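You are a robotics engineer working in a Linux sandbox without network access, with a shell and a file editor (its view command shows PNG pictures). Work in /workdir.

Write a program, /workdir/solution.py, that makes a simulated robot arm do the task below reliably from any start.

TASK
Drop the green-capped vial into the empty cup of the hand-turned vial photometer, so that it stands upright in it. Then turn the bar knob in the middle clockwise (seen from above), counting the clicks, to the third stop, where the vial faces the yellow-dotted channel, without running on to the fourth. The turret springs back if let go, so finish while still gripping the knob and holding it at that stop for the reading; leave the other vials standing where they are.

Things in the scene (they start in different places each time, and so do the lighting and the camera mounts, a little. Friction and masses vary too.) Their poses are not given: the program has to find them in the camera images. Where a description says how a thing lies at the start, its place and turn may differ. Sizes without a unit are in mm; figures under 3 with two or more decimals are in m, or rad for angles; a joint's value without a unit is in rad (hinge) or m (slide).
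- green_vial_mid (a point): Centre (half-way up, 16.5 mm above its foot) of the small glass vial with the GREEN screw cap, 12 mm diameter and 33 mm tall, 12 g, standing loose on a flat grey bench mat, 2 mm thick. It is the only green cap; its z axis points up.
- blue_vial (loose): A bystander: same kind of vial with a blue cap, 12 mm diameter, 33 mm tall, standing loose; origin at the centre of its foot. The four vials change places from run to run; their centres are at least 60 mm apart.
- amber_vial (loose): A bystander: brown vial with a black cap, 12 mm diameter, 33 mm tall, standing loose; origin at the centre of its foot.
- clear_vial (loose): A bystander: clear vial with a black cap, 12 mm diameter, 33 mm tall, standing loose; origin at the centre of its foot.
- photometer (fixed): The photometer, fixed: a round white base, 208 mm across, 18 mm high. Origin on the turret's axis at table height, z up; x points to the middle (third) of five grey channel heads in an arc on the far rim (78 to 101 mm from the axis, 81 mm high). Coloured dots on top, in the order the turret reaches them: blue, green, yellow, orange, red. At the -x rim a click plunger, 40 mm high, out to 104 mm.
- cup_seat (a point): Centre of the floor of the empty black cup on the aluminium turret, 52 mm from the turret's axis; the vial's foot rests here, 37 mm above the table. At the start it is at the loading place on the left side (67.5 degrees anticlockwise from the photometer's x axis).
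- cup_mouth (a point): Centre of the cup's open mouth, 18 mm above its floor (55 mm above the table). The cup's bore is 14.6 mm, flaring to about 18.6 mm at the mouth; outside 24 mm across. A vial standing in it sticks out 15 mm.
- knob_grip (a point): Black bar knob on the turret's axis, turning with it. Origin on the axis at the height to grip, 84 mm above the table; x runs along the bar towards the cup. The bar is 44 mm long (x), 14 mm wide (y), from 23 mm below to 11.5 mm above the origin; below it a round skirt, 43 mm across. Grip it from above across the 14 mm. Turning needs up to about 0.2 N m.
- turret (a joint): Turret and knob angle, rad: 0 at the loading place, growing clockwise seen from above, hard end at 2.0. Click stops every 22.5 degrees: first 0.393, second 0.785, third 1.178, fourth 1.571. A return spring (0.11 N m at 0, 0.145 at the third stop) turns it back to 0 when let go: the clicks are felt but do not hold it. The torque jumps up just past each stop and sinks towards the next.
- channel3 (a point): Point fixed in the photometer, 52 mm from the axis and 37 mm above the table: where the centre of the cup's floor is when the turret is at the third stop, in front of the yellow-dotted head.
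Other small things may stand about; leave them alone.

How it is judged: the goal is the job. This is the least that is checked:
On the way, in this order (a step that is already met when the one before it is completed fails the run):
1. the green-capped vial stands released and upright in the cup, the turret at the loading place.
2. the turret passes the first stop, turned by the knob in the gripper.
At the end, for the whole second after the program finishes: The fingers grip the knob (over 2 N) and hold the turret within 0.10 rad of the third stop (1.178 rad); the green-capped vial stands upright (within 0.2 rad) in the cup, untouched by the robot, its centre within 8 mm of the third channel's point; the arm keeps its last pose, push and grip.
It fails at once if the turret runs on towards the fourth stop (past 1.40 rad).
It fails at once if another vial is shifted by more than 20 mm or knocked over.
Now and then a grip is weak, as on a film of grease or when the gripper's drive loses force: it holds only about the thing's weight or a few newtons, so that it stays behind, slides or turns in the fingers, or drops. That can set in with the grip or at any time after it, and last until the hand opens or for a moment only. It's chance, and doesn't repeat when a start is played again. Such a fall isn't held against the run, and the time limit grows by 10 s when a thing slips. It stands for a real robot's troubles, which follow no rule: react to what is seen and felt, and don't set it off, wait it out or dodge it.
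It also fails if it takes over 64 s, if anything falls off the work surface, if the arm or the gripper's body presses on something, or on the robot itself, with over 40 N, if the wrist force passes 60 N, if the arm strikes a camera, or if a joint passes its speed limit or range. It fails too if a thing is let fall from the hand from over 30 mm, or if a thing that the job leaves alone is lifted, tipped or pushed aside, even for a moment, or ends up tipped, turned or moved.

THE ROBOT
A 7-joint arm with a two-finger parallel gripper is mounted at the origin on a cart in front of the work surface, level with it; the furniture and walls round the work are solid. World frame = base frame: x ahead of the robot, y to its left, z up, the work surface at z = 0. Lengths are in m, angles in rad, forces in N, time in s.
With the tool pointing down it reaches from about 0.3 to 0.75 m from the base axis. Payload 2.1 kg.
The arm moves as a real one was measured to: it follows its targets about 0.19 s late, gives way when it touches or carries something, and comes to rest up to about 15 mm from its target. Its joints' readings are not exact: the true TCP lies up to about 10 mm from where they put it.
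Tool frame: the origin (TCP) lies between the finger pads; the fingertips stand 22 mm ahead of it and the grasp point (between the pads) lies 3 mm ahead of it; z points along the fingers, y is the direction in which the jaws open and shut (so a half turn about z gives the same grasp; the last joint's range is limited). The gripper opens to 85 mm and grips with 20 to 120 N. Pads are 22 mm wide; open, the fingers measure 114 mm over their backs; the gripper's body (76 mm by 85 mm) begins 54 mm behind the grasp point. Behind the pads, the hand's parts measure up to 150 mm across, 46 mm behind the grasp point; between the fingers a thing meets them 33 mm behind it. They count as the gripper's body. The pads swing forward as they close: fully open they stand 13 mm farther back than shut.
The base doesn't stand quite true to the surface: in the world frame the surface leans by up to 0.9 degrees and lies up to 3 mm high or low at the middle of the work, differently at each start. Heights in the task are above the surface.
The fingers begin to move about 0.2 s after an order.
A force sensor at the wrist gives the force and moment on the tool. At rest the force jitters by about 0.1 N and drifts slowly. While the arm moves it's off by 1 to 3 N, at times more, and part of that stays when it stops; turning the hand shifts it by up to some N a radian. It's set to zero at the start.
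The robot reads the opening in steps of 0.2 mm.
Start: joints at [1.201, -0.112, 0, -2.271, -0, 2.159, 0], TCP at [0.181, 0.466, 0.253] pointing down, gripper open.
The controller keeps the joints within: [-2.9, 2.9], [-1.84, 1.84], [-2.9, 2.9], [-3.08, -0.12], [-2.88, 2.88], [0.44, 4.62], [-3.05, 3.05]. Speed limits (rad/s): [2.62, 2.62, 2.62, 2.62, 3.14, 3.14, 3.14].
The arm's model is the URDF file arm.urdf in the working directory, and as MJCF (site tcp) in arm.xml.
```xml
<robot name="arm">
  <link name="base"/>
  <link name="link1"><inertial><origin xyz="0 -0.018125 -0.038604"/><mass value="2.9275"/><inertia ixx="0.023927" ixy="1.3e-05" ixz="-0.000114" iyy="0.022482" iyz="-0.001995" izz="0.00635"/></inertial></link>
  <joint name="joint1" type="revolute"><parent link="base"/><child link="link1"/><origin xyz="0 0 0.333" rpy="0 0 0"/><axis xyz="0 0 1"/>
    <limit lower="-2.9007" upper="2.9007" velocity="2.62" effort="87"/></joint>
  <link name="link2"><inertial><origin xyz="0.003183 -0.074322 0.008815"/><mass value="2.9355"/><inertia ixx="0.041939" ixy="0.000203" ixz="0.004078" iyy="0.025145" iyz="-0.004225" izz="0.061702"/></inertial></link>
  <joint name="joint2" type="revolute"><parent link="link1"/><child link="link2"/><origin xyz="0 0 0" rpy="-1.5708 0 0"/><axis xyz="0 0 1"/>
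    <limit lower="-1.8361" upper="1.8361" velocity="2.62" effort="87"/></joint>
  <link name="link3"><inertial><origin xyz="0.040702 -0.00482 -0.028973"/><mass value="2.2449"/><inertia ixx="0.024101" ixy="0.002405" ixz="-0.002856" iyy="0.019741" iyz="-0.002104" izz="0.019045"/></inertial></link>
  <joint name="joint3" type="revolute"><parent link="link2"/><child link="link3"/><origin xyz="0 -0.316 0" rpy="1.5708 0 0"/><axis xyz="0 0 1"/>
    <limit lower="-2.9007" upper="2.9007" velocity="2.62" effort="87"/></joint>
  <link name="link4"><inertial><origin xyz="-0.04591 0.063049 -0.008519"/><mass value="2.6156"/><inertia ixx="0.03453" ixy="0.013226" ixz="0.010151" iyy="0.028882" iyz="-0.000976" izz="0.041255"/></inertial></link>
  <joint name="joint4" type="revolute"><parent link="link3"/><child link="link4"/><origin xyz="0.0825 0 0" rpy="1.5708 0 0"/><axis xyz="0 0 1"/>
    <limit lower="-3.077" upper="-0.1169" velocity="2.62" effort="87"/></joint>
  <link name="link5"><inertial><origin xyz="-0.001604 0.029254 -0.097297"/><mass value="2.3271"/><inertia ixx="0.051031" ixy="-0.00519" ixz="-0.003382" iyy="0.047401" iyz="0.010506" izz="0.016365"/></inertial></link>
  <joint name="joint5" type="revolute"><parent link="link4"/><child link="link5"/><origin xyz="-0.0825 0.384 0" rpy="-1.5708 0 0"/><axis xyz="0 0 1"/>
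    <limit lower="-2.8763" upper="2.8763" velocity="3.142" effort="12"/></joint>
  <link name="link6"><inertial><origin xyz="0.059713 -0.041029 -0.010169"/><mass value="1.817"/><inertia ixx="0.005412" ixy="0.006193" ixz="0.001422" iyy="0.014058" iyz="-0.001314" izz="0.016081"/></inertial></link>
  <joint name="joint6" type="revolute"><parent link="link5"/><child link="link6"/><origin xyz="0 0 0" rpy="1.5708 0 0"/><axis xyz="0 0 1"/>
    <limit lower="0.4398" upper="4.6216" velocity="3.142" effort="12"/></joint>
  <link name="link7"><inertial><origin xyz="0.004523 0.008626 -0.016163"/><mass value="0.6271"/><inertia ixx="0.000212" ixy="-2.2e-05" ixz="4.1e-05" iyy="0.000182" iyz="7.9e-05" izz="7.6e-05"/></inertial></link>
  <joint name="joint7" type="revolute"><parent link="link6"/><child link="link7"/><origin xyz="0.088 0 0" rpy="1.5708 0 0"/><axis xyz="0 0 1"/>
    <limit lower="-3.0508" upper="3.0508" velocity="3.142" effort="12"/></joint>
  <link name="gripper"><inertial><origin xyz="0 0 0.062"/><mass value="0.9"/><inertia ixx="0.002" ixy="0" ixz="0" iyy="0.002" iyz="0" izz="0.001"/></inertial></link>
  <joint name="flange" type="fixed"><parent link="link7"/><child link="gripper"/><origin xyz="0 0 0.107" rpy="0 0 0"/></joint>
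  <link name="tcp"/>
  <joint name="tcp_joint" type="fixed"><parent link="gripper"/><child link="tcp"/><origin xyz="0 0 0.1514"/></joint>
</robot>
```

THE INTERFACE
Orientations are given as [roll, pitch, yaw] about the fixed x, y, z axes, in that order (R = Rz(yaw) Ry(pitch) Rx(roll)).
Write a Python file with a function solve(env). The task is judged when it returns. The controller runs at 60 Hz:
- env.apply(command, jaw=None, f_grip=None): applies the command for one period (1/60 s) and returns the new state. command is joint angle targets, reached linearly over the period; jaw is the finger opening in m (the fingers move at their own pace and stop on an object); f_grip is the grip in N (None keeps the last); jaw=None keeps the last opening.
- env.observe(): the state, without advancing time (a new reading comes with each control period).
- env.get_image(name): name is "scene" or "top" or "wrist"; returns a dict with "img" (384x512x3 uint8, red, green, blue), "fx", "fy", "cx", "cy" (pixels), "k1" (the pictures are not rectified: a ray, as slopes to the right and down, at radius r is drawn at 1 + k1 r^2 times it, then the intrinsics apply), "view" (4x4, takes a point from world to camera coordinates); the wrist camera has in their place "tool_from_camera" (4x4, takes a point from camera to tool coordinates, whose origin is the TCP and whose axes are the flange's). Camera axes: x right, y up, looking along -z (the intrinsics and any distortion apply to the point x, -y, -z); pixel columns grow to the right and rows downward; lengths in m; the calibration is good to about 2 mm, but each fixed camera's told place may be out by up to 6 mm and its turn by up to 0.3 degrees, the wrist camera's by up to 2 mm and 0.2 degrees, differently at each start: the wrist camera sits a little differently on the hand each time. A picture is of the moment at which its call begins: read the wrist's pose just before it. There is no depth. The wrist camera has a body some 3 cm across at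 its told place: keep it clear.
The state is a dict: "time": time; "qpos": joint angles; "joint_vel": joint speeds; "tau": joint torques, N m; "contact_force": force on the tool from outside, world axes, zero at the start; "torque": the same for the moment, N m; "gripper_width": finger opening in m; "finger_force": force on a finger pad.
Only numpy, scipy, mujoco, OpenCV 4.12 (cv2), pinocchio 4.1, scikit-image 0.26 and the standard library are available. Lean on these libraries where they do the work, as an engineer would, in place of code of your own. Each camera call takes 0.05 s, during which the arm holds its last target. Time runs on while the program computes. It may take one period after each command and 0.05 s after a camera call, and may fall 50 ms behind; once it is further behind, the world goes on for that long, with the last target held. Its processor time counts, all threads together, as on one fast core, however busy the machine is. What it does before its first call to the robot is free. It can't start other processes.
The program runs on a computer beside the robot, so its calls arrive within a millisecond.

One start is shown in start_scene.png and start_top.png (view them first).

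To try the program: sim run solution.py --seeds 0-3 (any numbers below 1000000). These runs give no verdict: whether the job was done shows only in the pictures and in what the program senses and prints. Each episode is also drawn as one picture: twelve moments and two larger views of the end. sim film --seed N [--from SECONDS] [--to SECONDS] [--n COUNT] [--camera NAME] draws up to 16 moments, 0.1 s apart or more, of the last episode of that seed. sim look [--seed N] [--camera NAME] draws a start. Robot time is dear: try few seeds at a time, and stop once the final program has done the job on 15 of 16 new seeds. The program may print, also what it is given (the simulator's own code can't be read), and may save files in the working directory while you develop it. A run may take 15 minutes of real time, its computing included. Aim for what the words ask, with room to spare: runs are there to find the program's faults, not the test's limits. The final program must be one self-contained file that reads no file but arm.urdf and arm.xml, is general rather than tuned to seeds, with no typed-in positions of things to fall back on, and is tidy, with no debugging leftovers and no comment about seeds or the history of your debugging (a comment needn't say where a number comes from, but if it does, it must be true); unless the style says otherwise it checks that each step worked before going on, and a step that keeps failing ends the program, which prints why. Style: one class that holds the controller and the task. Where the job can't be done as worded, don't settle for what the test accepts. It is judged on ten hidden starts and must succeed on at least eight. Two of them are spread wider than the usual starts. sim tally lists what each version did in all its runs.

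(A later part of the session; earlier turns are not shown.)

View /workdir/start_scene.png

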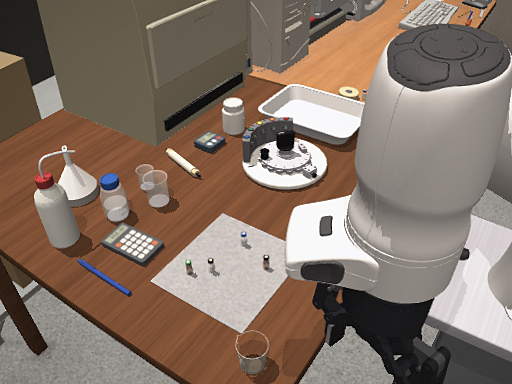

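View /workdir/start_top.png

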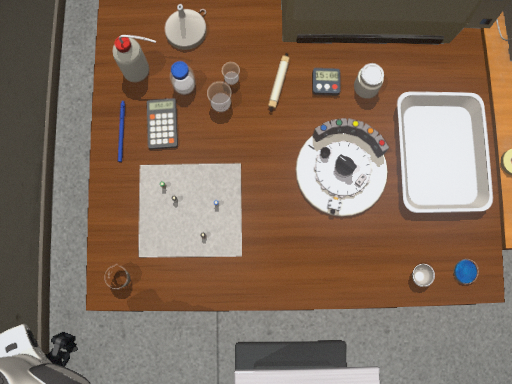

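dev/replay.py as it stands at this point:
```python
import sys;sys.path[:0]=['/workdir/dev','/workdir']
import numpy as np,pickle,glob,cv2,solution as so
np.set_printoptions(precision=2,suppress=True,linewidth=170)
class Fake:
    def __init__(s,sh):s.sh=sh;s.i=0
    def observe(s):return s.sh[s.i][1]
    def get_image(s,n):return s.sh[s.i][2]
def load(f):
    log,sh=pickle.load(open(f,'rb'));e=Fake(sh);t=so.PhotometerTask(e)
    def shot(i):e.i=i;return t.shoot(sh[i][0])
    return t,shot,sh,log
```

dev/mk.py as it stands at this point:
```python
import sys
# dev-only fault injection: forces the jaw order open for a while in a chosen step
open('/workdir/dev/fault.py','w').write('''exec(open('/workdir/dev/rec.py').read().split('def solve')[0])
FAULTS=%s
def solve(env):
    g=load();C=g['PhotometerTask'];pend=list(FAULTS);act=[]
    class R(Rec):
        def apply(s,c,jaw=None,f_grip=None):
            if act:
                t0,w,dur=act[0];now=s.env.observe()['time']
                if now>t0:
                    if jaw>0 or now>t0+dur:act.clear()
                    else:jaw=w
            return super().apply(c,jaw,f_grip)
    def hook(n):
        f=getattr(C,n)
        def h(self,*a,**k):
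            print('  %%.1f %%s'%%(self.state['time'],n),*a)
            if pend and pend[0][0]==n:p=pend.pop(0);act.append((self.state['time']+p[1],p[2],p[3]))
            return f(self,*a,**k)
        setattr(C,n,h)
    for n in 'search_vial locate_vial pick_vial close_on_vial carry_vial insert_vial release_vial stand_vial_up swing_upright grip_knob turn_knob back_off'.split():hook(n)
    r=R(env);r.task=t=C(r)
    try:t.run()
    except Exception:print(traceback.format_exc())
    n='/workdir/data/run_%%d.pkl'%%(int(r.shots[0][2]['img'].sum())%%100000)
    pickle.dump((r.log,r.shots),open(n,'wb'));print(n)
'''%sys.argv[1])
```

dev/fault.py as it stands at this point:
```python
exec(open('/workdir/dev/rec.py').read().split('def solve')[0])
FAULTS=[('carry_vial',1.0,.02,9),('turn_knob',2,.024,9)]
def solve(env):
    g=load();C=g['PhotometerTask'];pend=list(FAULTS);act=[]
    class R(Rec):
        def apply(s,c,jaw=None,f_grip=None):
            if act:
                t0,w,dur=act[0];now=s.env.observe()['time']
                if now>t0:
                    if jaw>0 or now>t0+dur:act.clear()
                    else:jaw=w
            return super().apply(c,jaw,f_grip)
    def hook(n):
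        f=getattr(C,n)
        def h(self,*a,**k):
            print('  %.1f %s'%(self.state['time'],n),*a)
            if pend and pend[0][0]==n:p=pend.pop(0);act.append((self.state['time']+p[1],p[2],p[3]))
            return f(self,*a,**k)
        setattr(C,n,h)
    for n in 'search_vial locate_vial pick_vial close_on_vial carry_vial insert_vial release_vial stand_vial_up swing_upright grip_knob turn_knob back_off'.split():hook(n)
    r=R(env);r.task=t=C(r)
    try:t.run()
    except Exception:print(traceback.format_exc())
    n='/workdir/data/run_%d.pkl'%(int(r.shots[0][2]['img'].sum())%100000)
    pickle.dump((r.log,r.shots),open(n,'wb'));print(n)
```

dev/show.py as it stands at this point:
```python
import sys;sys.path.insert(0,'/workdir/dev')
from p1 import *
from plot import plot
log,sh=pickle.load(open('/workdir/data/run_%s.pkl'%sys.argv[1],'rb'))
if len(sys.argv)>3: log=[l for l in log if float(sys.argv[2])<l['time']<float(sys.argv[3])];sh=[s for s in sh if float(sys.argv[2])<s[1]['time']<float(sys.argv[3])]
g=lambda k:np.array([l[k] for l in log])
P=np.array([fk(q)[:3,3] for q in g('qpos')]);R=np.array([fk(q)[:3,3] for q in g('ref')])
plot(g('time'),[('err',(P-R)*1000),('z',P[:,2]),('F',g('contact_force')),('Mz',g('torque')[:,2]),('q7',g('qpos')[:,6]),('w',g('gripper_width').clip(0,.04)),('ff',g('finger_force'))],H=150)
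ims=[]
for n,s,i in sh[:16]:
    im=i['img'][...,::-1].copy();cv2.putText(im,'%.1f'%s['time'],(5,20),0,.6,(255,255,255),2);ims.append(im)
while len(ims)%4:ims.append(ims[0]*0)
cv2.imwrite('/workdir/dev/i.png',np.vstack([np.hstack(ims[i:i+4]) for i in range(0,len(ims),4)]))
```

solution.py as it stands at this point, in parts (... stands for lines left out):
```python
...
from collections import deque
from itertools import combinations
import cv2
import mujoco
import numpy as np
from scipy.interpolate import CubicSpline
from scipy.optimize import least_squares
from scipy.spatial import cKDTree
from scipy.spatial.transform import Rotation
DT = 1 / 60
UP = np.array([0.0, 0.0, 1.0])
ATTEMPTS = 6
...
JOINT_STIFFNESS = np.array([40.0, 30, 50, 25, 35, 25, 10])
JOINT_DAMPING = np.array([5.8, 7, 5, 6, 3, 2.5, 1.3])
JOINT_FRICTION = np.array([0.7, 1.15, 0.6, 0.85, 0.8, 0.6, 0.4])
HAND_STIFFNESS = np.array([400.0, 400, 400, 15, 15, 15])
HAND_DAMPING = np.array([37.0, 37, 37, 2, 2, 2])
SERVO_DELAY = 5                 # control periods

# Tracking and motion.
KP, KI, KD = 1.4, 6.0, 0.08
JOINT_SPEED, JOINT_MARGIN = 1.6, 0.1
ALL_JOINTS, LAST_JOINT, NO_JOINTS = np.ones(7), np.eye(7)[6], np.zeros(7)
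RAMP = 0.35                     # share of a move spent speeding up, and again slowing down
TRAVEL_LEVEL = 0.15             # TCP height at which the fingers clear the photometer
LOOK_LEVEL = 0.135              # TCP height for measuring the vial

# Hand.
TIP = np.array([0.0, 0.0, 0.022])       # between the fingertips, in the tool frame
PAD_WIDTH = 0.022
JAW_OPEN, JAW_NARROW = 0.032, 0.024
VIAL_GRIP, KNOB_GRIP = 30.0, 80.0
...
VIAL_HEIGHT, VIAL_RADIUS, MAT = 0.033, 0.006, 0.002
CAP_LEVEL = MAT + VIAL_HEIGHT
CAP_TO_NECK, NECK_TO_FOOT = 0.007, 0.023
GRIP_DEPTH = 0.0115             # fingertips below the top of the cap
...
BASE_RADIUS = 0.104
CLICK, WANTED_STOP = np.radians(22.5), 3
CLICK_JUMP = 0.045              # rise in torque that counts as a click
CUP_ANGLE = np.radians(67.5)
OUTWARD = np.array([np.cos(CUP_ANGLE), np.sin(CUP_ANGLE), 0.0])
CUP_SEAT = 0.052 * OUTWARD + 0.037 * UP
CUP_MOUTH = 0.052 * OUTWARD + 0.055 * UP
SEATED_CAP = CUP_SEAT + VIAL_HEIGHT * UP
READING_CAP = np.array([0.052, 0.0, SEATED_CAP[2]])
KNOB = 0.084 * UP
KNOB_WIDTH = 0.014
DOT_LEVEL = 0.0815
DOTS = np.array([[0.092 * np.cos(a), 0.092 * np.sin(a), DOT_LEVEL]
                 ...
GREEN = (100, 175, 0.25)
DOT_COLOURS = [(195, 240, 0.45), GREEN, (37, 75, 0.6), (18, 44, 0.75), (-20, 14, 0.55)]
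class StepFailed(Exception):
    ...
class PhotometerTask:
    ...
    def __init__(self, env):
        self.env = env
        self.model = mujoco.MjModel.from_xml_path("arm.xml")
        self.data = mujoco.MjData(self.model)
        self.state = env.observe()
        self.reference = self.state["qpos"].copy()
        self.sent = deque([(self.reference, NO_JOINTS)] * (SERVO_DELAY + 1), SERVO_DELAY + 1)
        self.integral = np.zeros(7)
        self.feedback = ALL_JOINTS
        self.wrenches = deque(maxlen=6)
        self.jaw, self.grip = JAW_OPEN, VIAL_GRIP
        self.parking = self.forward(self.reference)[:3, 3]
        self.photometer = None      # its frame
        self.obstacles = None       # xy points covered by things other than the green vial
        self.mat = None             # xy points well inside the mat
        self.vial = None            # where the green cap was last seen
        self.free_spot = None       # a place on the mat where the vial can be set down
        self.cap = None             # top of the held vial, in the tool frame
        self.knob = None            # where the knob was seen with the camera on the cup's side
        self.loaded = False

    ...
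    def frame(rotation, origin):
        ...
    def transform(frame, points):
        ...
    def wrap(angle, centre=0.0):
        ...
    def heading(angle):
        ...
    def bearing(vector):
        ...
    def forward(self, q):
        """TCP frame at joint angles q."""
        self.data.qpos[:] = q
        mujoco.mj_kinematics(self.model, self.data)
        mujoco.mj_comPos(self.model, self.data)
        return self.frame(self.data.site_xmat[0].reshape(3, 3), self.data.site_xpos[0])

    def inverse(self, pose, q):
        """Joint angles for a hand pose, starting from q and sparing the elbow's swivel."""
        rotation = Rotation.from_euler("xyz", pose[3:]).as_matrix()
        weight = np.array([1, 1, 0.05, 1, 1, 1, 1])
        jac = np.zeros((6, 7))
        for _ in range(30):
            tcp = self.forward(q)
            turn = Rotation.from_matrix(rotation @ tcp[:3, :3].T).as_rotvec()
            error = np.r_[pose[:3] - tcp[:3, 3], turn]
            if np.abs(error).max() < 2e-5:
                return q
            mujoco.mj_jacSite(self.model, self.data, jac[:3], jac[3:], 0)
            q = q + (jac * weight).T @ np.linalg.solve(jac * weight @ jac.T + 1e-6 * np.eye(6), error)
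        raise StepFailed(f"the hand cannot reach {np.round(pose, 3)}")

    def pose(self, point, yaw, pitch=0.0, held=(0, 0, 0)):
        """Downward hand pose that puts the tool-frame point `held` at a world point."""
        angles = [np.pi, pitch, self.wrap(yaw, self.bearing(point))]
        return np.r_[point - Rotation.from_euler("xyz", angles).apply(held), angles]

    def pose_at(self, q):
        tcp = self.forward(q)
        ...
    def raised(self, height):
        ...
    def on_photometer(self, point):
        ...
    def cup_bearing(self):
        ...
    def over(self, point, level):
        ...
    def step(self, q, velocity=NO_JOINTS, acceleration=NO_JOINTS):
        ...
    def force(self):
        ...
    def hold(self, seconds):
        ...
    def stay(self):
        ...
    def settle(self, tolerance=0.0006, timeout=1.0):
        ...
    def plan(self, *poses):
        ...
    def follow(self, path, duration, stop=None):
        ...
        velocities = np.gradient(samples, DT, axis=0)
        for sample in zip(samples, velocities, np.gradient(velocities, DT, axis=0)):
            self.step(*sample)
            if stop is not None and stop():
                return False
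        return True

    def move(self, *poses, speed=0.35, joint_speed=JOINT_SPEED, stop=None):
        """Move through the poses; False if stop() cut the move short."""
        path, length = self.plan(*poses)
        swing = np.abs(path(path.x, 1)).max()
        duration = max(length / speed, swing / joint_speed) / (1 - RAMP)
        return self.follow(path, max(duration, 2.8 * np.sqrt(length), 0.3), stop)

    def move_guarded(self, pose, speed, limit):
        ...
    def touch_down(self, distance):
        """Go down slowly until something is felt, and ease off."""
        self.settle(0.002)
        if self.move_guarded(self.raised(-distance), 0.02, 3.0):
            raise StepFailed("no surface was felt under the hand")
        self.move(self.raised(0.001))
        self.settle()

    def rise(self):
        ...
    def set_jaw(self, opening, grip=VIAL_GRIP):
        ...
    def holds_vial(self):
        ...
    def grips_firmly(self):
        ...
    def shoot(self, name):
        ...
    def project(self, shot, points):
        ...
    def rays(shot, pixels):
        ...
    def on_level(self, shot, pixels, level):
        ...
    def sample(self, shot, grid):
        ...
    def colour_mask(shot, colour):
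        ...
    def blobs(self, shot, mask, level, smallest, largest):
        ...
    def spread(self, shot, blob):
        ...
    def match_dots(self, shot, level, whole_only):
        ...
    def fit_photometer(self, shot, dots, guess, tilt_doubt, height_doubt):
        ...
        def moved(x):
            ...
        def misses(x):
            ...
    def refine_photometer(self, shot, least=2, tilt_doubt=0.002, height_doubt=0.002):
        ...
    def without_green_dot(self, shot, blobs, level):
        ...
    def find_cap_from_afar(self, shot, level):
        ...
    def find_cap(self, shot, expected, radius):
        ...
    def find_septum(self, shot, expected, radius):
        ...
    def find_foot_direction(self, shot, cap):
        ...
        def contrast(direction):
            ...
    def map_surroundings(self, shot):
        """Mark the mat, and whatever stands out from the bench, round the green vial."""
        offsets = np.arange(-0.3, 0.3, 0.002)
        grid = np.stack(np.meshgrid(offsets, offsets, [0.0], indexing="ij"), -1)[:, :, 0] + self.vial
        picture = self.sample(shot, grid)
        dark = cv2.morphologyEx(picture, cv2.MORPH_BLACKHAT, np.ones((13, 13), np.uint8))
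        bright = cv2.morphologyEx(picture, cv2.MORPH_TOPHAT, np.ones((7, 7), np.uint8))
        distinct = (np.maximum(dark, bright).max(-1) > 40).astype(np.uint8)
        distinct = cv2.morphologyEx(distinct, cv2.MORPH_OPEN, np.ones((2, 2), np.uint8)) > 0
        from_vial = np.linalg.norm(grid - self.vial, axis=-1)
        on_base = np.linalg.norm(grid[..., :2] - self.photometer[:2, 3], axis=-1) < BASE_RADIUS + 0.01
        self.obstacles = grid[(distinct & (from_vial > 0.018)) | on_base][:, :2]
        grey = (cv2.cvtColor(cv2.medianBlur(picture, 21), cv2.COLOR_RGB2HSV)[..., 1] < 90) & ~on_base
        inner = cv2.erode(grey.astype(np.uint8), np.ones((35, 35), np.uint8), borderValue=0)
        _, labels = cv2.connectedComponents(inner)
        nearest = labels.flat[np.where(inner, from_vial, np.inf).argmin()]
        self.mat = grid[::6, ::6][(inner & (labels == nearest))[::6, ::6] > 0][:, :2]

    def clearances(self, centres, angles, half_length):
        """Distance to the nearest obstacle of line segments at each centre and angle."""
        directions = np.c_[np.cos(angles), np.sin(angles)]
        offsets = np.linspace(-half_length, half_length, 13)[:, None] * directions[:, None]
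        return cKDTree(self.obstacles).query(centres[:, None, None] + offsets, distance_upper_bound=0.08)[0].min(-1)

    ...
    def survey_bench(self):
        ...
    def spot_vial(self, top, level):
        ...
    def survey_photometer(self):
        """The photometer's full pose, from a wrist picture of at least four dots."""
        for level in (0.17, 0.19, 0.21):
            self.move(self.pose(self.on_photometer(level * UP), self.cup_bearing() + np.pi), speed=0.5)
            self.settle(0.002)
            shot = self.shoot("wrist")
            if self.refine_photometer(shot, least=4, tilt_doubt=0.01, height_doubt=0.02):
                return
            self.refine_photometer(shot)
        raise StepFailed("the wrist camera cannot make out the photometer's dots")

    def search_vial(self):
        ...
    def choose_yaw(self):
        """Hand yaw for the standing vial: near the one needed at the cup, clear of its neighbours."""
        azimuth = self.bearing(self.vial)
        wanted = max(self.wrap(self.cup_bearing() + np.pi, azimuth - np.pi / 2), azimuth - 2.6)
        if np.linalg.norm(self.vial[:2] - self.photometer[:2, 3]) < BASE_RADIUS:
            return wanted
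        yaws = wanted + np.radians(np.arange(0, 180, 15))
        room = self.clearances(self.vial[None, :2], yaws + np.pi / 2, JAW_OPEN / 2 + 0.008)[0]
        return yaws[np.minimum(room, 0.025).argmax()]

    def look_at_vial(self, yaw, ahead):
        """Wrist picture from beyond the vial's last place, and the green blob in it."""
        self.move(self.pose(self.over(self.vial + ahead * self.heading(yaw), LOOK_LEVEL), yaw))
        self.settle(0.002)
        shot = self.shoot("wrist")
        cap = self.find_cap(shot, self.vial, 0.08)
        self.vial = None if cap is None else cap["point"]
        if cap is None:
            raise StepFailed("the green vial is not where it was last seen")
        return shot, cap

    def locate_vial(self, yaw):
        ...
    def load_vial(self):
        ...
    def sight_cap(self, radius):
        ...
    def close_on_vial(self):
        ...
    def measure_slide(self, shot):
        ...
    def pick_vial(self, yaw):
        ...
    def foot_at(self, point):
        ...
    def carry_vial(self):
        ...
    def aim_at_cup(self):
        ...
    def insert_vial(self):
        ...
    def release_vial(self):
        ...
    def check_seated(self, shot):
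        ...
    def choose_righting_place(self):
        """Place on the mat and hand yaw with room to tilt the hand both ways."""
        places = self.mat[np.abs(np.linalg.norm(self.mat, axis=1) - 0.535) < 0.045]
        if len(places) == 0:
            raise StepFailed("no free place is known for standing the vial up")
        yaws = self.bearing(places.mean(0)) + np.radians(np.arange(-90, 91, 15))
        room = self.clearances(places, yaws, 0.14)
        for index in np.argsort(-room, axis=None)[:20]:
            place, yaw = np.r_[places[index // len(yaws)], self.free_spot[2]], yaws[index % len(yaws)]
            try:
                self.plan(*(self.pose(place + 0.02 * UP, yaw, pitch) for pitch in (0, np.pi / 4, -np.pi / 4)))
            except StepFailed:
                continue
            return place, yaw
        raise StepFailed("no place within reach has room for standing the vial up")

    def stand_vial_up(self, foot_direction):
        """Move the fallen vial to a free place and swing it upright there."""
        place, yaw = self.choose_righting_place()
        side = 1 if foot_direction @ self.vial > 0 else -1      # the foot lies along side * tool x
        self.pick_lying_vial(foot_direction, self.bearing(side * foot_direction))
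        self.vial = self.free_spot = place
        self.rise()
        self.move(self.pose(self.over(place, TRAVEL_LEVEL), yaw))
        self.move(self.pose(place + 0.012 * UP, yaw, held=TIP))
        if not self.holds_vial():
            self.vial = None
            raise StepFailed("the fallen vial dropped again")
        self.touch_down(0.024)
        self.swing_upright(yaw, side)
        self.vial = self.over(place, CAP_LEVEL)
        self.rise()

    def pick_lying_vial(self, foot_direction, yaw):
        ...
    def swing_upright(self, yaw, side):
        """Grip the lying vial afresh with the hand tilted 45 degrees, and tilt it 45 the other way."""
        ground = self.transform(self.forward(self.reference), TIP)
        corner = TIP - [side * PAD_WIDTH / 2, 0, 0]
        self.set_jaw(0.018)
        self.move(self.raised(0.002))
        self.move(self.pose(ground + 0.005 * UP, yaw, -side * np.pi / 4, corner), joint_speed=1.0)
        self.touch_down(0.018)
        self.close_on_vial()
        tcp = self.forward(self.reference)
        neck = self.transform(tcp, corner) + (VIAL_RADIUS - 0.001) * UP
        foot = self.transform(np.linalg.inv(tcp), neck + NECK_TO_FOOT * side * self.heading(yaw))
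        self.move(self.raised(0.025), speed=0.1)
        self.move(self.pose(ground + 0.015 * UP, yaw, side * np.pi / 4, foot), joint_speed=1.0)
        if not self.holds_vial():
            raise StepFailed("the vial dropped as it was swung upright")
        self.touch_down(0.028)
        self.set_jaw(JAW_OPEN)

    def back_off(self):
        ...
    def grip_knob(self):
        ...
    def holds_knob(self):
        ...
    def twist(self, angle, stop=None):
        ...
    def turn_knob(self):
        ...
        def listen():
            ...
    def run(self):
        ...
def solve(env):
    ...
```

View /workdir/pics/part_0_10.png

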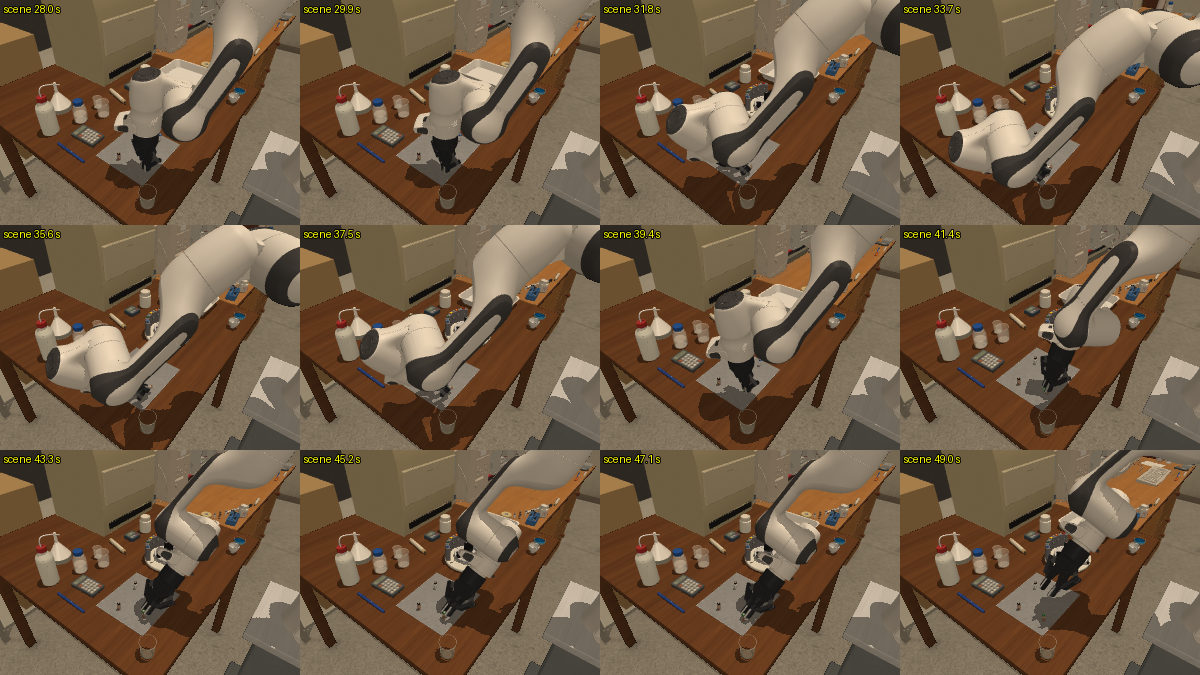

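```bash
cd /workdir; python3 - <<'E'
s=open('solution.py').read()
def rep(a,b):
    global s
    assert s.count(a)==1,a
    s=s.replace(a,b)
a=s.index("    def inverse");b=s.index("    def pose(self")
s=s[:a]+'''    def inverse(self, pose, q):
        """Joint angles near q for a hand pose, with the least twist of upper arm and forearm."""
        rotation = Rotation.from_euler("xyz", pose[3:]).as_matrix()
        jac = np.zeros((6, 7))
        for _ in range(40):
            tcp = self.forward(q)
            mujoco.mj_jacSite(self.model, self.data, jac[:3], jac[3:], 0)
            turn = Rotation.from_matrix(rotation @ tcp[:3, :3].T).as_rotvec()
            error = np.r_[pose[:3] - tcp[:3, 3], turn]
            change = np.linalg.solve(jac.T @ jac + np.diag(1e-5 * TWIST_JOINTS + 1e-6),
                                     jac.T @ error - 1e-5 * TWIST_JOINTS * q)
            q = q + change
            if np.abs(change).max() < 3e-4 and np.abs(error).max() < 3e-4:
                return q
        raise StepFailed(f"the hand cannot reach {np.round(pose, 3)}")

'''+s[b:]
rep("RAMP = 0.35 ","TWIST_JOINTS = np.array([0.0, 0, 1, 0, 1, 0, 0])\nRAMP = 0.35 ")
rep("""        self.settle(0.002)
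        if self.move_guarded(self.raised(-distance), 0.02, 3.0):
            raise StepFailed("no surface was felt under the hand")
        self.move(self.raised(0.001))
        self.settle()
""","""        self.hold(0.25)
        if self.move_guarded(self.raised(-distance), 0.025, 3.0):
            raise StepFailed("no surface was felt under the hand")
        self.move(self.raised(0.001))
""")
rep("""        self.vial = None
        self.move(self.raised(gate[2] - start[2]), gate, hover, speed=0.25)
        if not""","""
        def track():
            if self.holds_vial():
                self.vial = self.over(self.forward(self.state["qpos"])[:3, 3], MAT + VIAL_RADIUS)

        self.move(self.raised(gate[2] - start[2]), gate, hover, speed=0.25, stop=track)
        if not""")
rep("""        side = 1 if foot_direction @ self.vial > 0 else -1      # the foot lies along side * tool x
""","""        wrist_turn = self.wrap(self.bearing(self.vial) - self.bearing(foot_direction))
        side = 1 if -0.8 < wrist_turn < np.pi - 0.8 else -1     # the foot will lie along side * tool x
""")
a=s.index("        places = self.mat[");b=s.index("        raise StepFailed(\"no place within")
s=s[:a]+'''        places = self.mat[np.abs(np.linalg.norm(self.mat, axis=1) - 0.52) < 0.06]
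        if len(places) == 0:
            raise StepFailed("no free place is known for standing the vial up")
        yaws = self.bearing(places.mean(0)) + np.radians(np.arange(-90, 90, 10))
        room = self.clearances(places, yaws, 0.24)
        for index in np.argsort(-room, axis=None)[:20]:
            place, yaw = np.r_[places[index // len(yaws)], self.free_spot[2]], yaws[index % len(yaws)]
            try:
                self.plan(*(self.pose(place + 0.02 * UP, yaw, pitch) for pitch in (0, np.pi / 4, -np.pi / 4)))
            except StepFailed:
                continue
            return place, yaw
'''+s[b:]
rep("half_length, 13)","half_length, 21)")
rep("corner), joint_speed=1.0)","corner))")
rep("foot), joint_speed=1.0)","foot))")
rep("speed=0.35, joint_speed=JOINT_SPEED, stop","speed=0.35, stop")
rep("swing / joint_speed","swing / JOINT_SPEED")
open('solution.py','w').write(s)
E
sed -i 's/,.14)\*1e3/,.24)*1e3/; s/\[-.14,.14\]/[-.24,.24]/' dev/a7.py; python3 dev/a7.py | sed 's/\[(.*)\]//' | head -14
cat > dev/a8.py <<'E'
from replay import *
t,shot,sh,log=load('data/run_20074.pkl');q0=t.reference
for r in(.46,.52,.58):
  for dy in(-90,-60,-30,-10,0,30,60,80):
    p=r*t.heading(.5)+[0,0,.03];y=.5+np.radians(dy);t.reference=q0
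    try:
        t.reference=t.plan(t.pose(p,y,np.pi/4))[0](1);path,_=t.plan(t.pose(p,y,-np.pi/4));print(r,dy,path(0),path(1),np.abs(path(path.x,1)).max().round(2))
    except so.StepFailed as e:print(r,dy,e)
E
python3 dev/a8.py
```

View /workdir/dev/o.png

```text
data/run_20074.pkl 0.05 0.03 [0.5  0.24 0.03]  0.0 [[74.51]]
data/run_27649.pkl 0.05 0.04 [0.57 0.31 0.03]  5.0 [[33.71]]
data/run_27825.pkl 0.03 0.02 [0.52 0.35 0.03]  0.0 [[66.46]]
data/run_38858.pkl 0.04 0.03 [0.51 0.33 0.03]  13.0 [[51.5]]
data/run_52356.pkl 0.07 0.03 [0.55 0.26 0.03]  33.0 [[38.42]]
data/run_63393.pkl 0.21 0.03 [0.54 0.24 0.03]  45.0 [[34.18]]
data/run_77983.pkl 0.04 0.04 [0.56 0.2  0.03]  0.0 [[38.]]
data/run_9867.pkl 0.23 0.03 [0.55 0.21 0.03]  -0.0 [[41.66]]
data/drop_15478.pkl 0.04 0.04 [0.43 0.32 0.03]  28.0 [[68.39]]
[0.49 0.15 0.01]
[-0.6  0.8 -0. ] None
data/drop_49002.pkl 0.04 0.04 [0.42 0.32 0.03]  116.0 [[56.16]]
[0.49 0.15 0.01]
[-0.6  0.8 -0. ] None
0.46 -90 [-0.21  0.46  0.41 -2.31  0.79  2.29  0.59] [ 1.21  0.46 -0.41 -2.31 -0.79  2.29  2.55] 3.16
0.46 -60 [ 0.01  0.58  0.25 -2.04  0.44  1.98  0.5 ] [ 2.09  0.93 -1.07 -2.65  0.14  3.06  1.59] 5.67
0.46 -30 [ 0.25  0.68  0.12 -1.81  0.21  1.75  0.28] [ 1.28  0.64 -0.34 -2.74  0.71  3.91  0.41] 3.36
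0.46 -10 [ 0.42  0.72  0.04 -1.73  0.07  1.67  0.1 ] [ 0.73  0.62 -0.07 -2.81  0.24  4.2   0.16] 3.0
0.46 0 [ 0.5   0.72 -0.   -1.72  0.    1.66 -0.  ] [ 0.5   0.62  0.   -2.82 -0.    4.23 -0.  ] 3.08
0.46 30 [ 0.75  0.68 -0.12 -1.81 -0.21  1.75 -0.28] [-0.28  0.64  0.34 -2.74 -0.71  3.91 -0.41] 3.36
0.46 60 [ 0.99  0.58 -0.25 -2.04 -0.44  1.98 -0.5 ] [-1.09  0.93  1.07 -2.65 -0.14  3.06 -1.59] 5.67
0.46 80 [ 1.14  0.5  -0.35 -2.23 -0.65  2.19 -0.58] [-0.23  0.42  0.44 -2.39  0.97  2.39 -2.57] 3.11
0.52 -90 [-0.24  0.6   0.48 -2.13  0.66  2.29  0.74] [ 1.24  0.6  -0.48 -2.13 -0.66  2.29  2.41] 2.43
0.52 -60 [ 0.03  0.71  0.26 -1.81  0.4   1.9   0.58] [ 1.93  0.96 -1.05 -2.48  0.06  3.01  1.59] 3.76
0.52 -30 [ 0.27  0.84  0.12 -1.52  0.19  1.62  0.33] [ 1.43  0.72 -0.56 -2.61  0.59  3.74  0.51] 3.16
0.52 -10 [ 0.42  0.89  0.04 -1.42  0.06  1.52  0.11] [ 0.73  0.62 -0.09 -2.66  0.24  4.05  0.12] 2.82
0.52 0 [ 0.5   0.89 -0.   -1.4   0.    1.51 -0.  ] [ 0.5   0.62  0.   -2.67 -0.    4.08 -0.  ] 2.89
0.52 30 [ 0.73  0.84 -0.12 -1.52 -0.19  1.62 -0.33] [-0.43  0.72  0.56 -2.61 -0.59  3.74 -0.51] 3.16
0.52 60 [ 0.97  0.71 -0.26 -1.81 -0.4   1.9  -0.58] [-0.93  0.96  1.05 -2.48 -0.06  3.01 -1.59] 3.76
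0.52 80 the hand cannot reach [ 0.46  0.25  0.03  3.14 -0.79  1.9 ]
0.58 -90 [-0.2   0.72  0.5  -1.92  0.56  2.26  0.86] [ 1.2   0.72 -0.5  -1.92 -0.56  2.26  2.28] 1.95
0.58 -60 [ 0.06  0.87  0.27 -1.53  0.37  1.8   0.66] [ 1.76  0.98 -1.01 -2.29 -0.04  2.94  1.62] 3.26
0.58 -30 [ 0.29  1.05  0.13 -1.13  0.18  1.44  0.38] [ 1.48  0.83 -0.71 -2.45  0.42  3.59  0.66] 2.95
0.58 -10 [ 0.43  1.15  0.05 -0.93  0.06  1.3   0.13] [ 0.74  0.65 -0.12 -2.49  0.24  3.91  0.1 ] 4.02
0.58 0 [ 0.5   1.16 -0.   -0.9  -0.    1.27 -0.  ] [ 0.5   0.65 -0.   -2.5   0.    3.94 -0.  ] 4.23
0.58 30 [ 0.71  1.05 -0.13 -1.13 -0.18  1.44 -0.38] [-0.48  0.83  0.71 -2.45 -0.42  3.59 -0.66] 2.95
0.58 60 [ 0.94  0.87 -0.27 -1.53 -0.37  1.8  -0.66] [-0.76  0.98  1.01 -2.29  0.04  2.94 -1.62] 3.26
0.58 80 [ 1.1   0.76 -0.4  -1.8  -0.5   2.09 -0.8 ] [-0.38  0.74  0.68 -2.05  0.56  2.46 -2.19] 1.93
```

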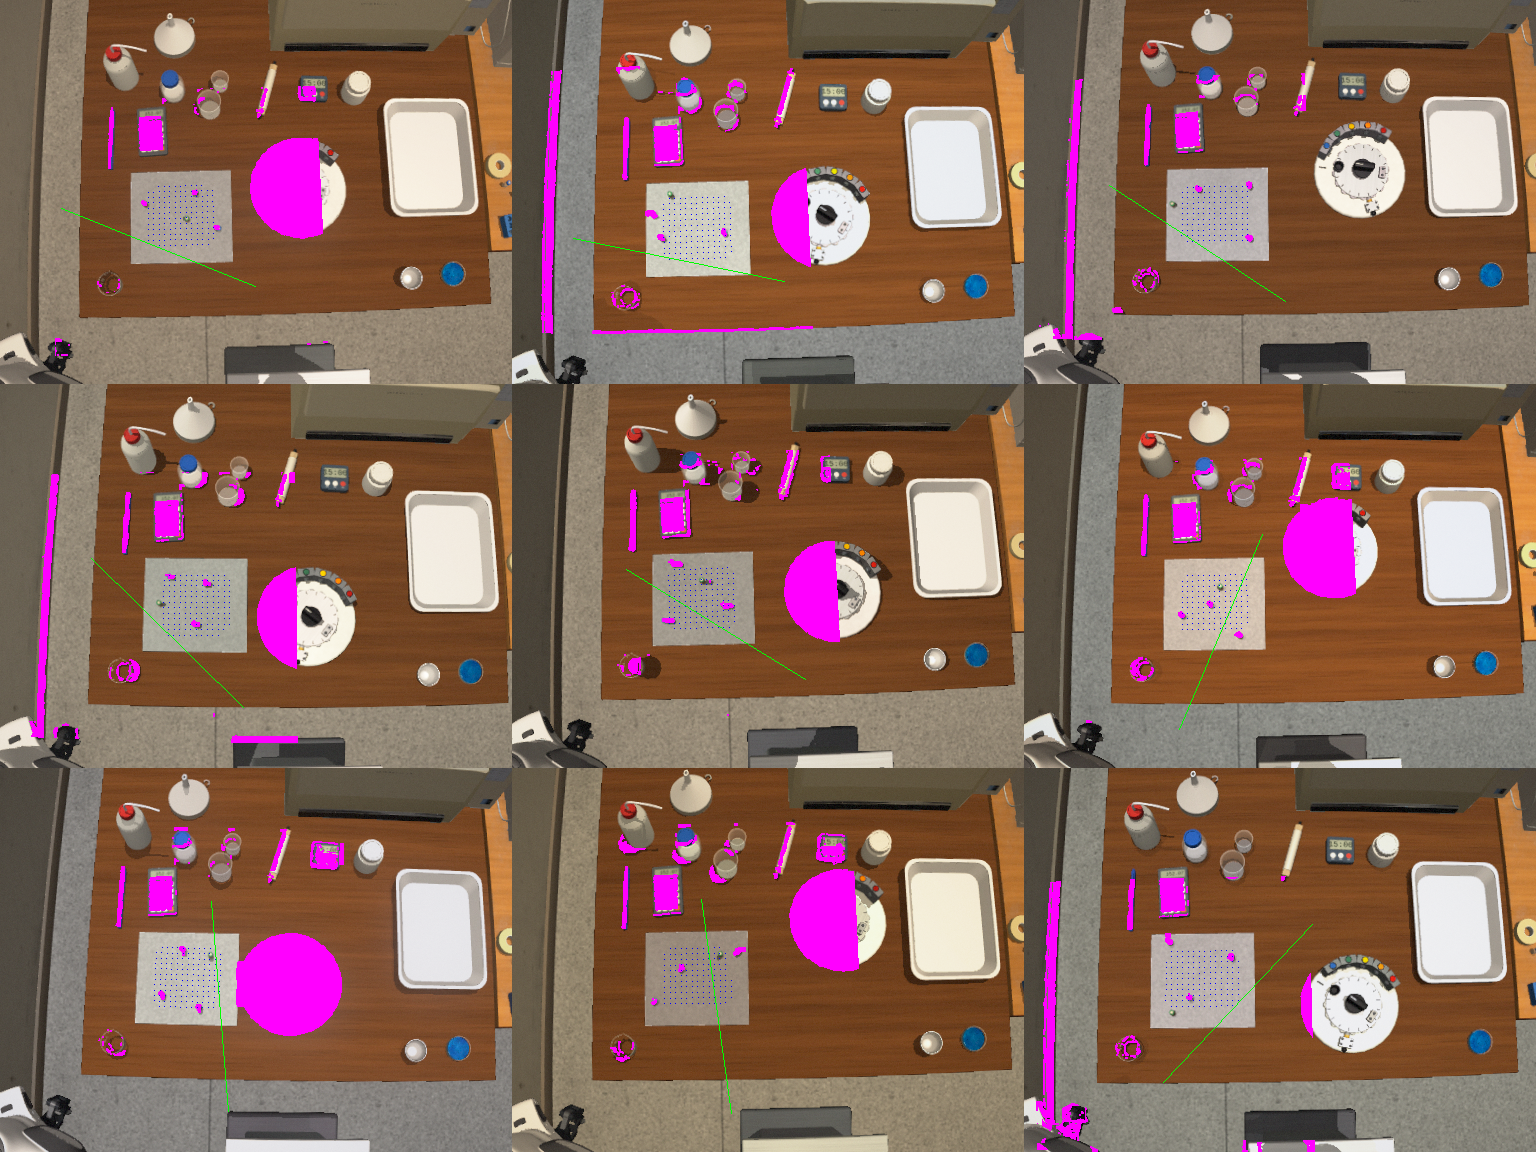

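```bash
cd /workdir; python3 - <<'E'
s=open('solution.py').read()
a='''            if np.abs(change).max() < 3e-4 and np.abs(error).max() < 3e-4:
                return q
        raise StepFailed(f"the hand cannot reach {np.round(pose, 3)}")
'''
assert a in s
s=s.replace(a,'''            if np.abs(change).max() < 3e-4:
                break
        if np.abs(error).max() > 5e-4:
            raise StepFailed(f"the hand cannot reach {np.round(pose, 3)}")
        return q
''')
open('solution.py','w').write(s)
E
python3 dev/mk.py "[('carry_vial',0.9,.02,9),('turn_knob',2,.024,9)]"; sim run dev/fault.py --seeds 10-11
```

```text
seed 10: ran (41.98 s, 0.12 s of it while the program computed)
  peaks (forces smoothed over 0.04 s; joint_speed as a share of its limit): {'wrist_N': 2.68, 'joint_speed': 0.44}
  printed:
      2.5 locate_vial -1.9415767438679867
      4.9 pick_vial -1.9415767438679867
      6.5 close_on_vial
      8.3 carry_vial
    At 9.9 s: the vial dropped on the way to the cup.
      9.9 back_off
      10.9 locate_vial -1.9415767438679856
    At 13.5 s: the green vial is not where it was last seen.
      13.5 back_off
      13.9 search_vial
      16.2 locate_vial -1.9415767438679865
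    At 20.1 s: the green vial is not where it was last seen.
      20.1 back_off
      20.6 search_vial
      22.9 locate_vial -1.9415767438679865
    At 26.8 s: the green vial is not where it was last seen.
      26.8 back_off
      27.3 search_vial
      29.6 locate_vial -1.9415767438679865
    At 33.5 s: the green vial is not where it was last seen.
      33.5 back_off
      33.9 search_vial
      36.2 locate_vial -1.9415767438679865
    At 40.2 s: the green vial is not where it was last seen.
      40.2 back_off
    Stopped: the job was not done in 6 attempts.
    /workdir/data/run_20074.pkl
seed 11: stopped at 64.00 s: out of time (64.0 s, 0.06 s of it while the program computed)
  peaks (forces smoothed over 0.04 s; joint_speed as a share of its limit): {'wrist_N': 20.37, 'joint_speed': 0.66}
  printed:
      3.0 locate_vial 0.6779436496747686
      6.7 pick_vial 0.6779436496747686
      8.3 close_on_vial
      10.1 carry_vial
    At 13.5 s: the vial dropped on the way to the cup.
      13.5 back_off
      14.5 locate_vial 0.08187631304885779
      18.6 stand_vial_up [ 0.4429  0.8966 -0.    ]
      22.2 close_on_vial
      27.0 swing_upright 1.5192054058743398 1
      30.8 close_on_vial
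      38.7 locate_vial -1.997925804927271
      44.3 pick_vial -1.997925804927271
      46.0 close_on_vial
      47.8 carry_vial
      50.3 insert_vial
      52.5 release_vial
      53.6 grip_knob
      58.9 turn_knob
seed 10 drawn, picture: /workdir/pics/film_19_10.png
seed 11 drawn, picture: /workdir/pics/film_19_11.png
2 run
```

```bash
cd /workdir; python3 dev/show.py 20074 9 28; sim film --seed 11 --from 26 --to 40 --n 12
```

View /workdir/dev/i.png

View /workdir/pics/film_19_11.png

```text
picture: /workdir/pics/part_1_11.png
```

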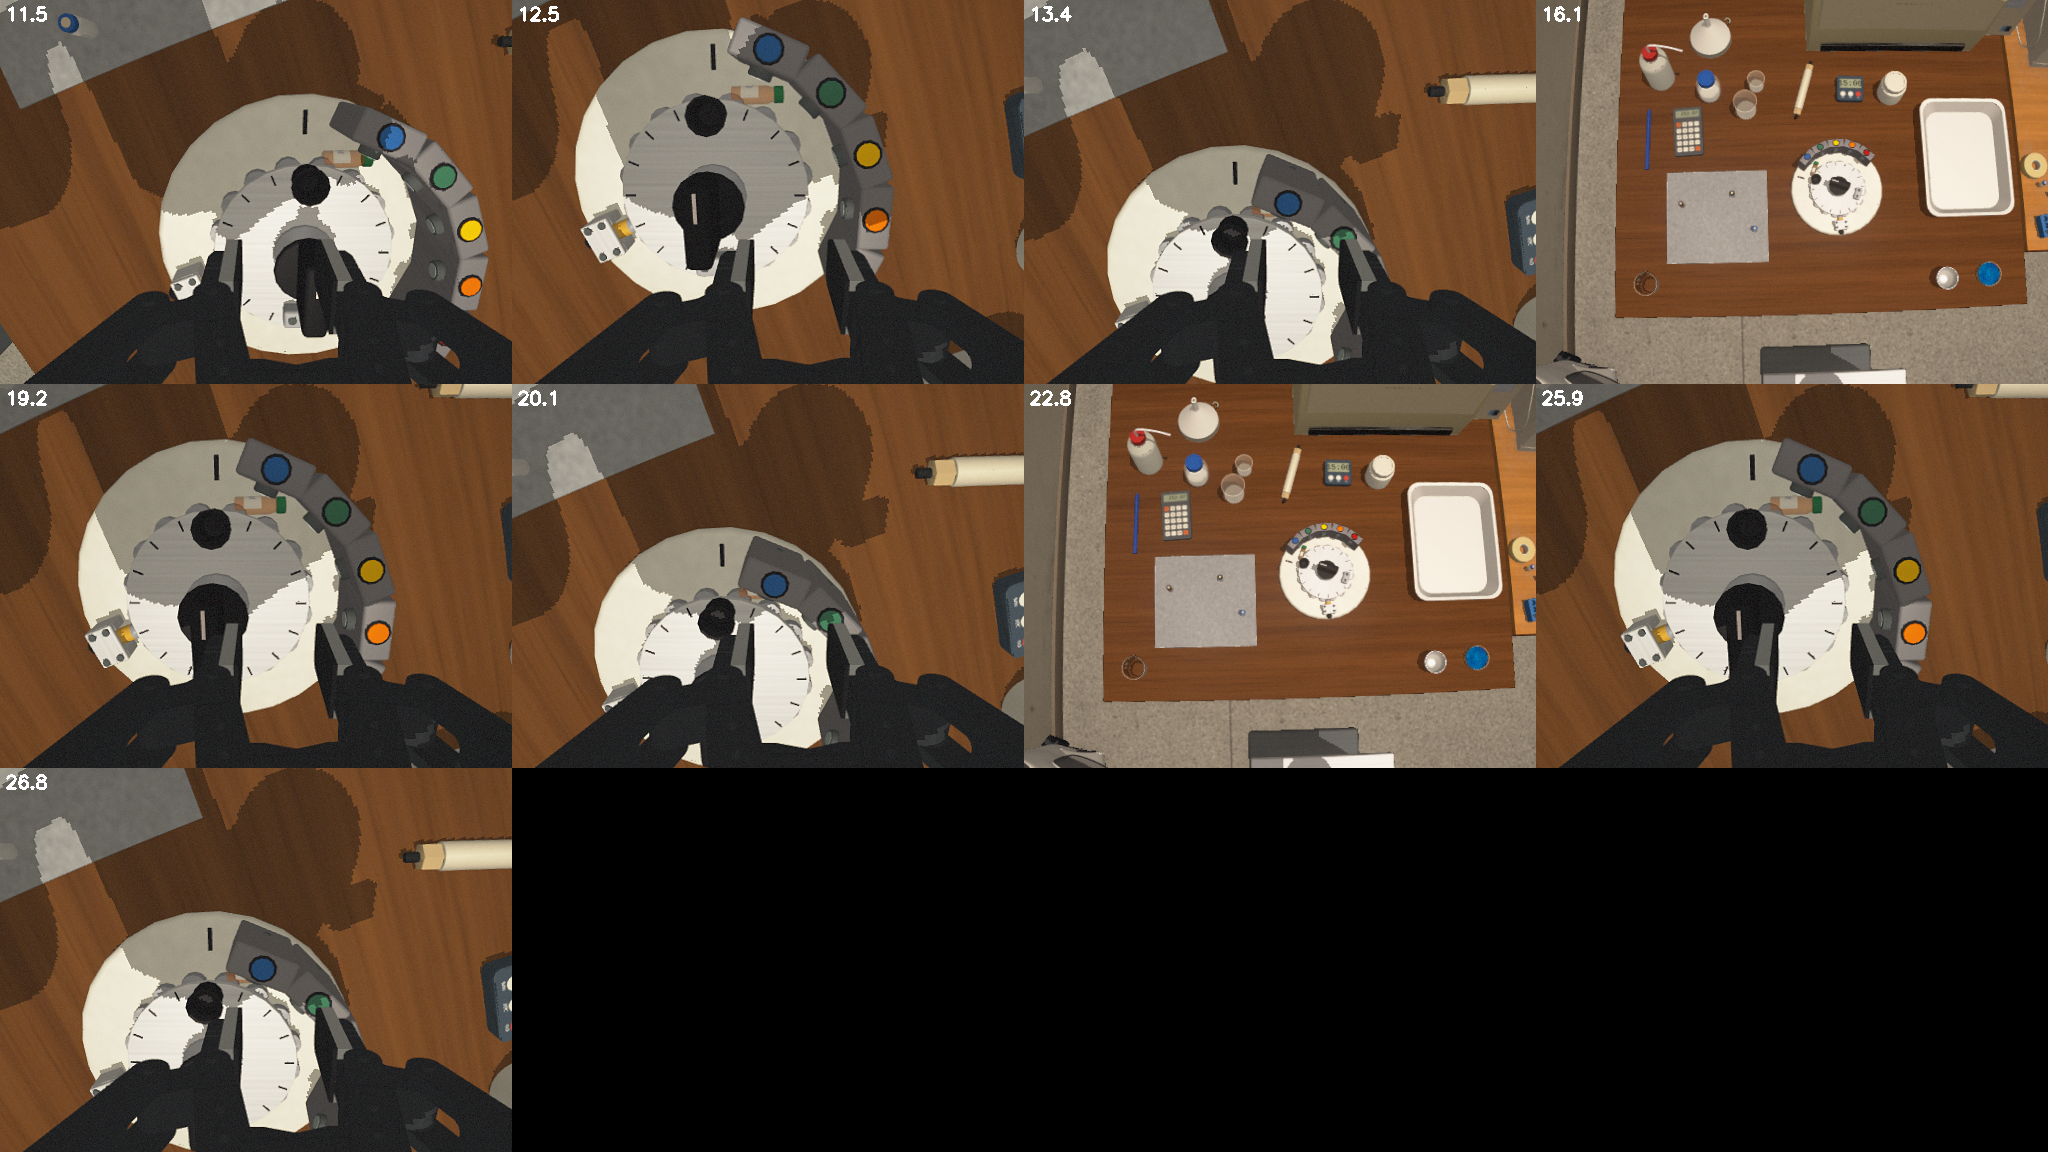

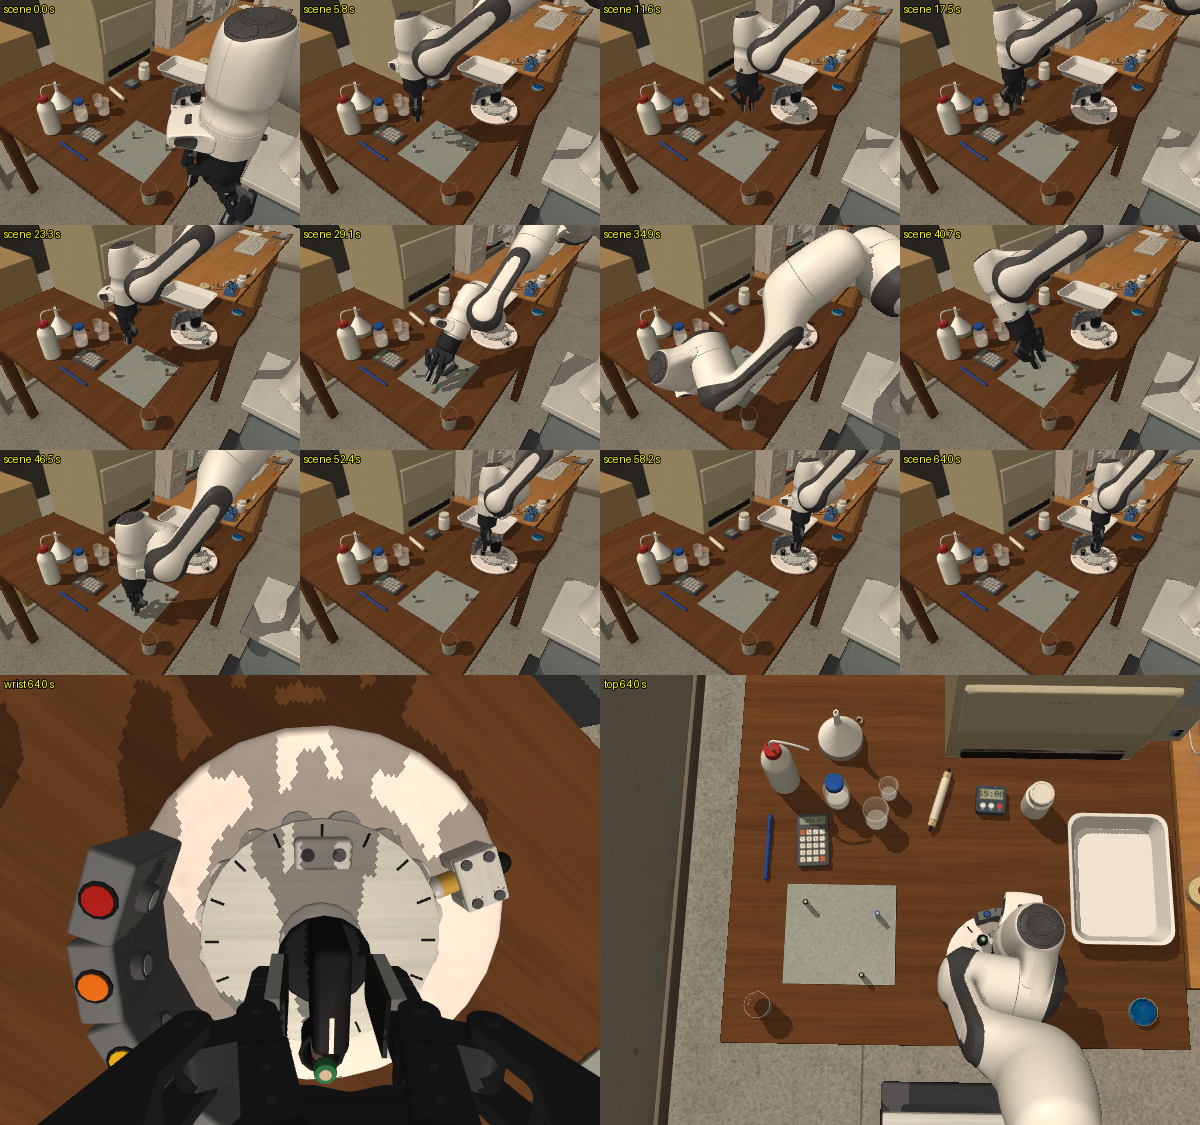

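```bash
cd /workdir; python3 - <<'E'
s=open('solution.py').read()
def rep(a,b):
    global s
    assert s.count(a)==1,a
    s=s.replace(a,b)
rep("from_vial > 0.018","from_vial > 0.028")
rep("""        wanted = max(self.wrap(self.cup_bearing() + np.pi, azimuth - np.pi / 2), azimuth - 2.6)
""","""        least = azimuth - 2.6           # keeps the last joint well within its range
        wanted = max(self.wrap(self.cup_bearing() + np.pi, azimuth - np.pi / 2), least)
""")
rep("""        yaws = wanted + np.radians(np.arange(0, 180, 15))
""","""        yaws = wanted + np.radians(sorted(range(-90, 180, 15), key=abs))
        yaws = yaws[yaws >= least]
""")
rep("np.minimum(room, 0.025)","np.minimum(room, 0.02)")
open('solution.py','w').write(s)
E
python3 dev/mk.py "[('carry_vial',0.6,.02,9)]"; sim run dev/fault.py --seeds 11
python3 dev/mk.py "[('close_on_vial',0.65,.0135,9),('insert_vial',0.3,.02,9),('turn_knob',2,.024,9)]"; sim run dev/fault.py --seeds 12
```

```text
seed 11: stopped at 64.00 s: out of time (64.0 s)
  peaks (forces smoothed over 0.04 s; joint_speed as a share of its limit): {'wrist_N': 7.29, 'joint_speed': 0.76}
  printed:
      2.9 locate_vial -2.201849616115875
      5.5 pick_vial -2.201849616115875
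      7.1 close_on_vial
      8.9 carry_vial
    At 10.8 s: the vial dropped on the way to the cup.
      10.8 back_off
      11.8 locate_vial -1.3019876648655744
      14.9 stand_vial_up [-0.3323  0.9432 -0.    ]
      17.9 close_on_vial
      23.9 swing_upright 1.5192054058743398 -1
      26.8 close_on_vial
      34.8 locate_vial -1.997925804927271
      53.3 pick_vial -1.997925804927271
      54.9 close_on_vial
      56.7 carry_vial
      59.2 insert_vial
      61.4 release_vial
      62.5 grip_knob
seed 11 drawn, picture: /workdir/pics/film_20_11.png
1 run
seed 12: ran (42.14 s, 0.14 s of it while the program computed)
  peaks (forces smoothed over 0.04 s; joint_speed as a share of its limit): {'wrist_N': 6.64, 'joint_speed': 0.51}
  printed:
      3.2 locate_vial -2.139306672009912
      5.8 pick_vial -2.139306672009912
      7.4 close_on_vial
    At 8.4 s: the vial slipped as it was lifted.
      8.4 back_off
      12.0 locate_vial -2.1534659261219624
      13.8 pick_vial -2.1534659261219624
      15.5 close_on_vial
      17.2 carry_vial
      19.7 insert_vial
    At 21.1 s: the vial is no longer upright in the hand.
      21.1 back_off
      22.1 locate_vial -2.5551552262199007
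      23.9 grip_knob
      28.7 turn_knob
    At 33.9 s: the grip on the knob gave way.
      33.9 back_off
      35.0 grip_knob
      37.0 turn_knob
    Holding stop 3; clicks at [0.399 0.799 1.183] rad; the green cap is seen at the channel.
    /workdir/data/run_3424.pkl
seed 12 drawn, picture: /workdir/pics/film_21_12.png
1 run
```

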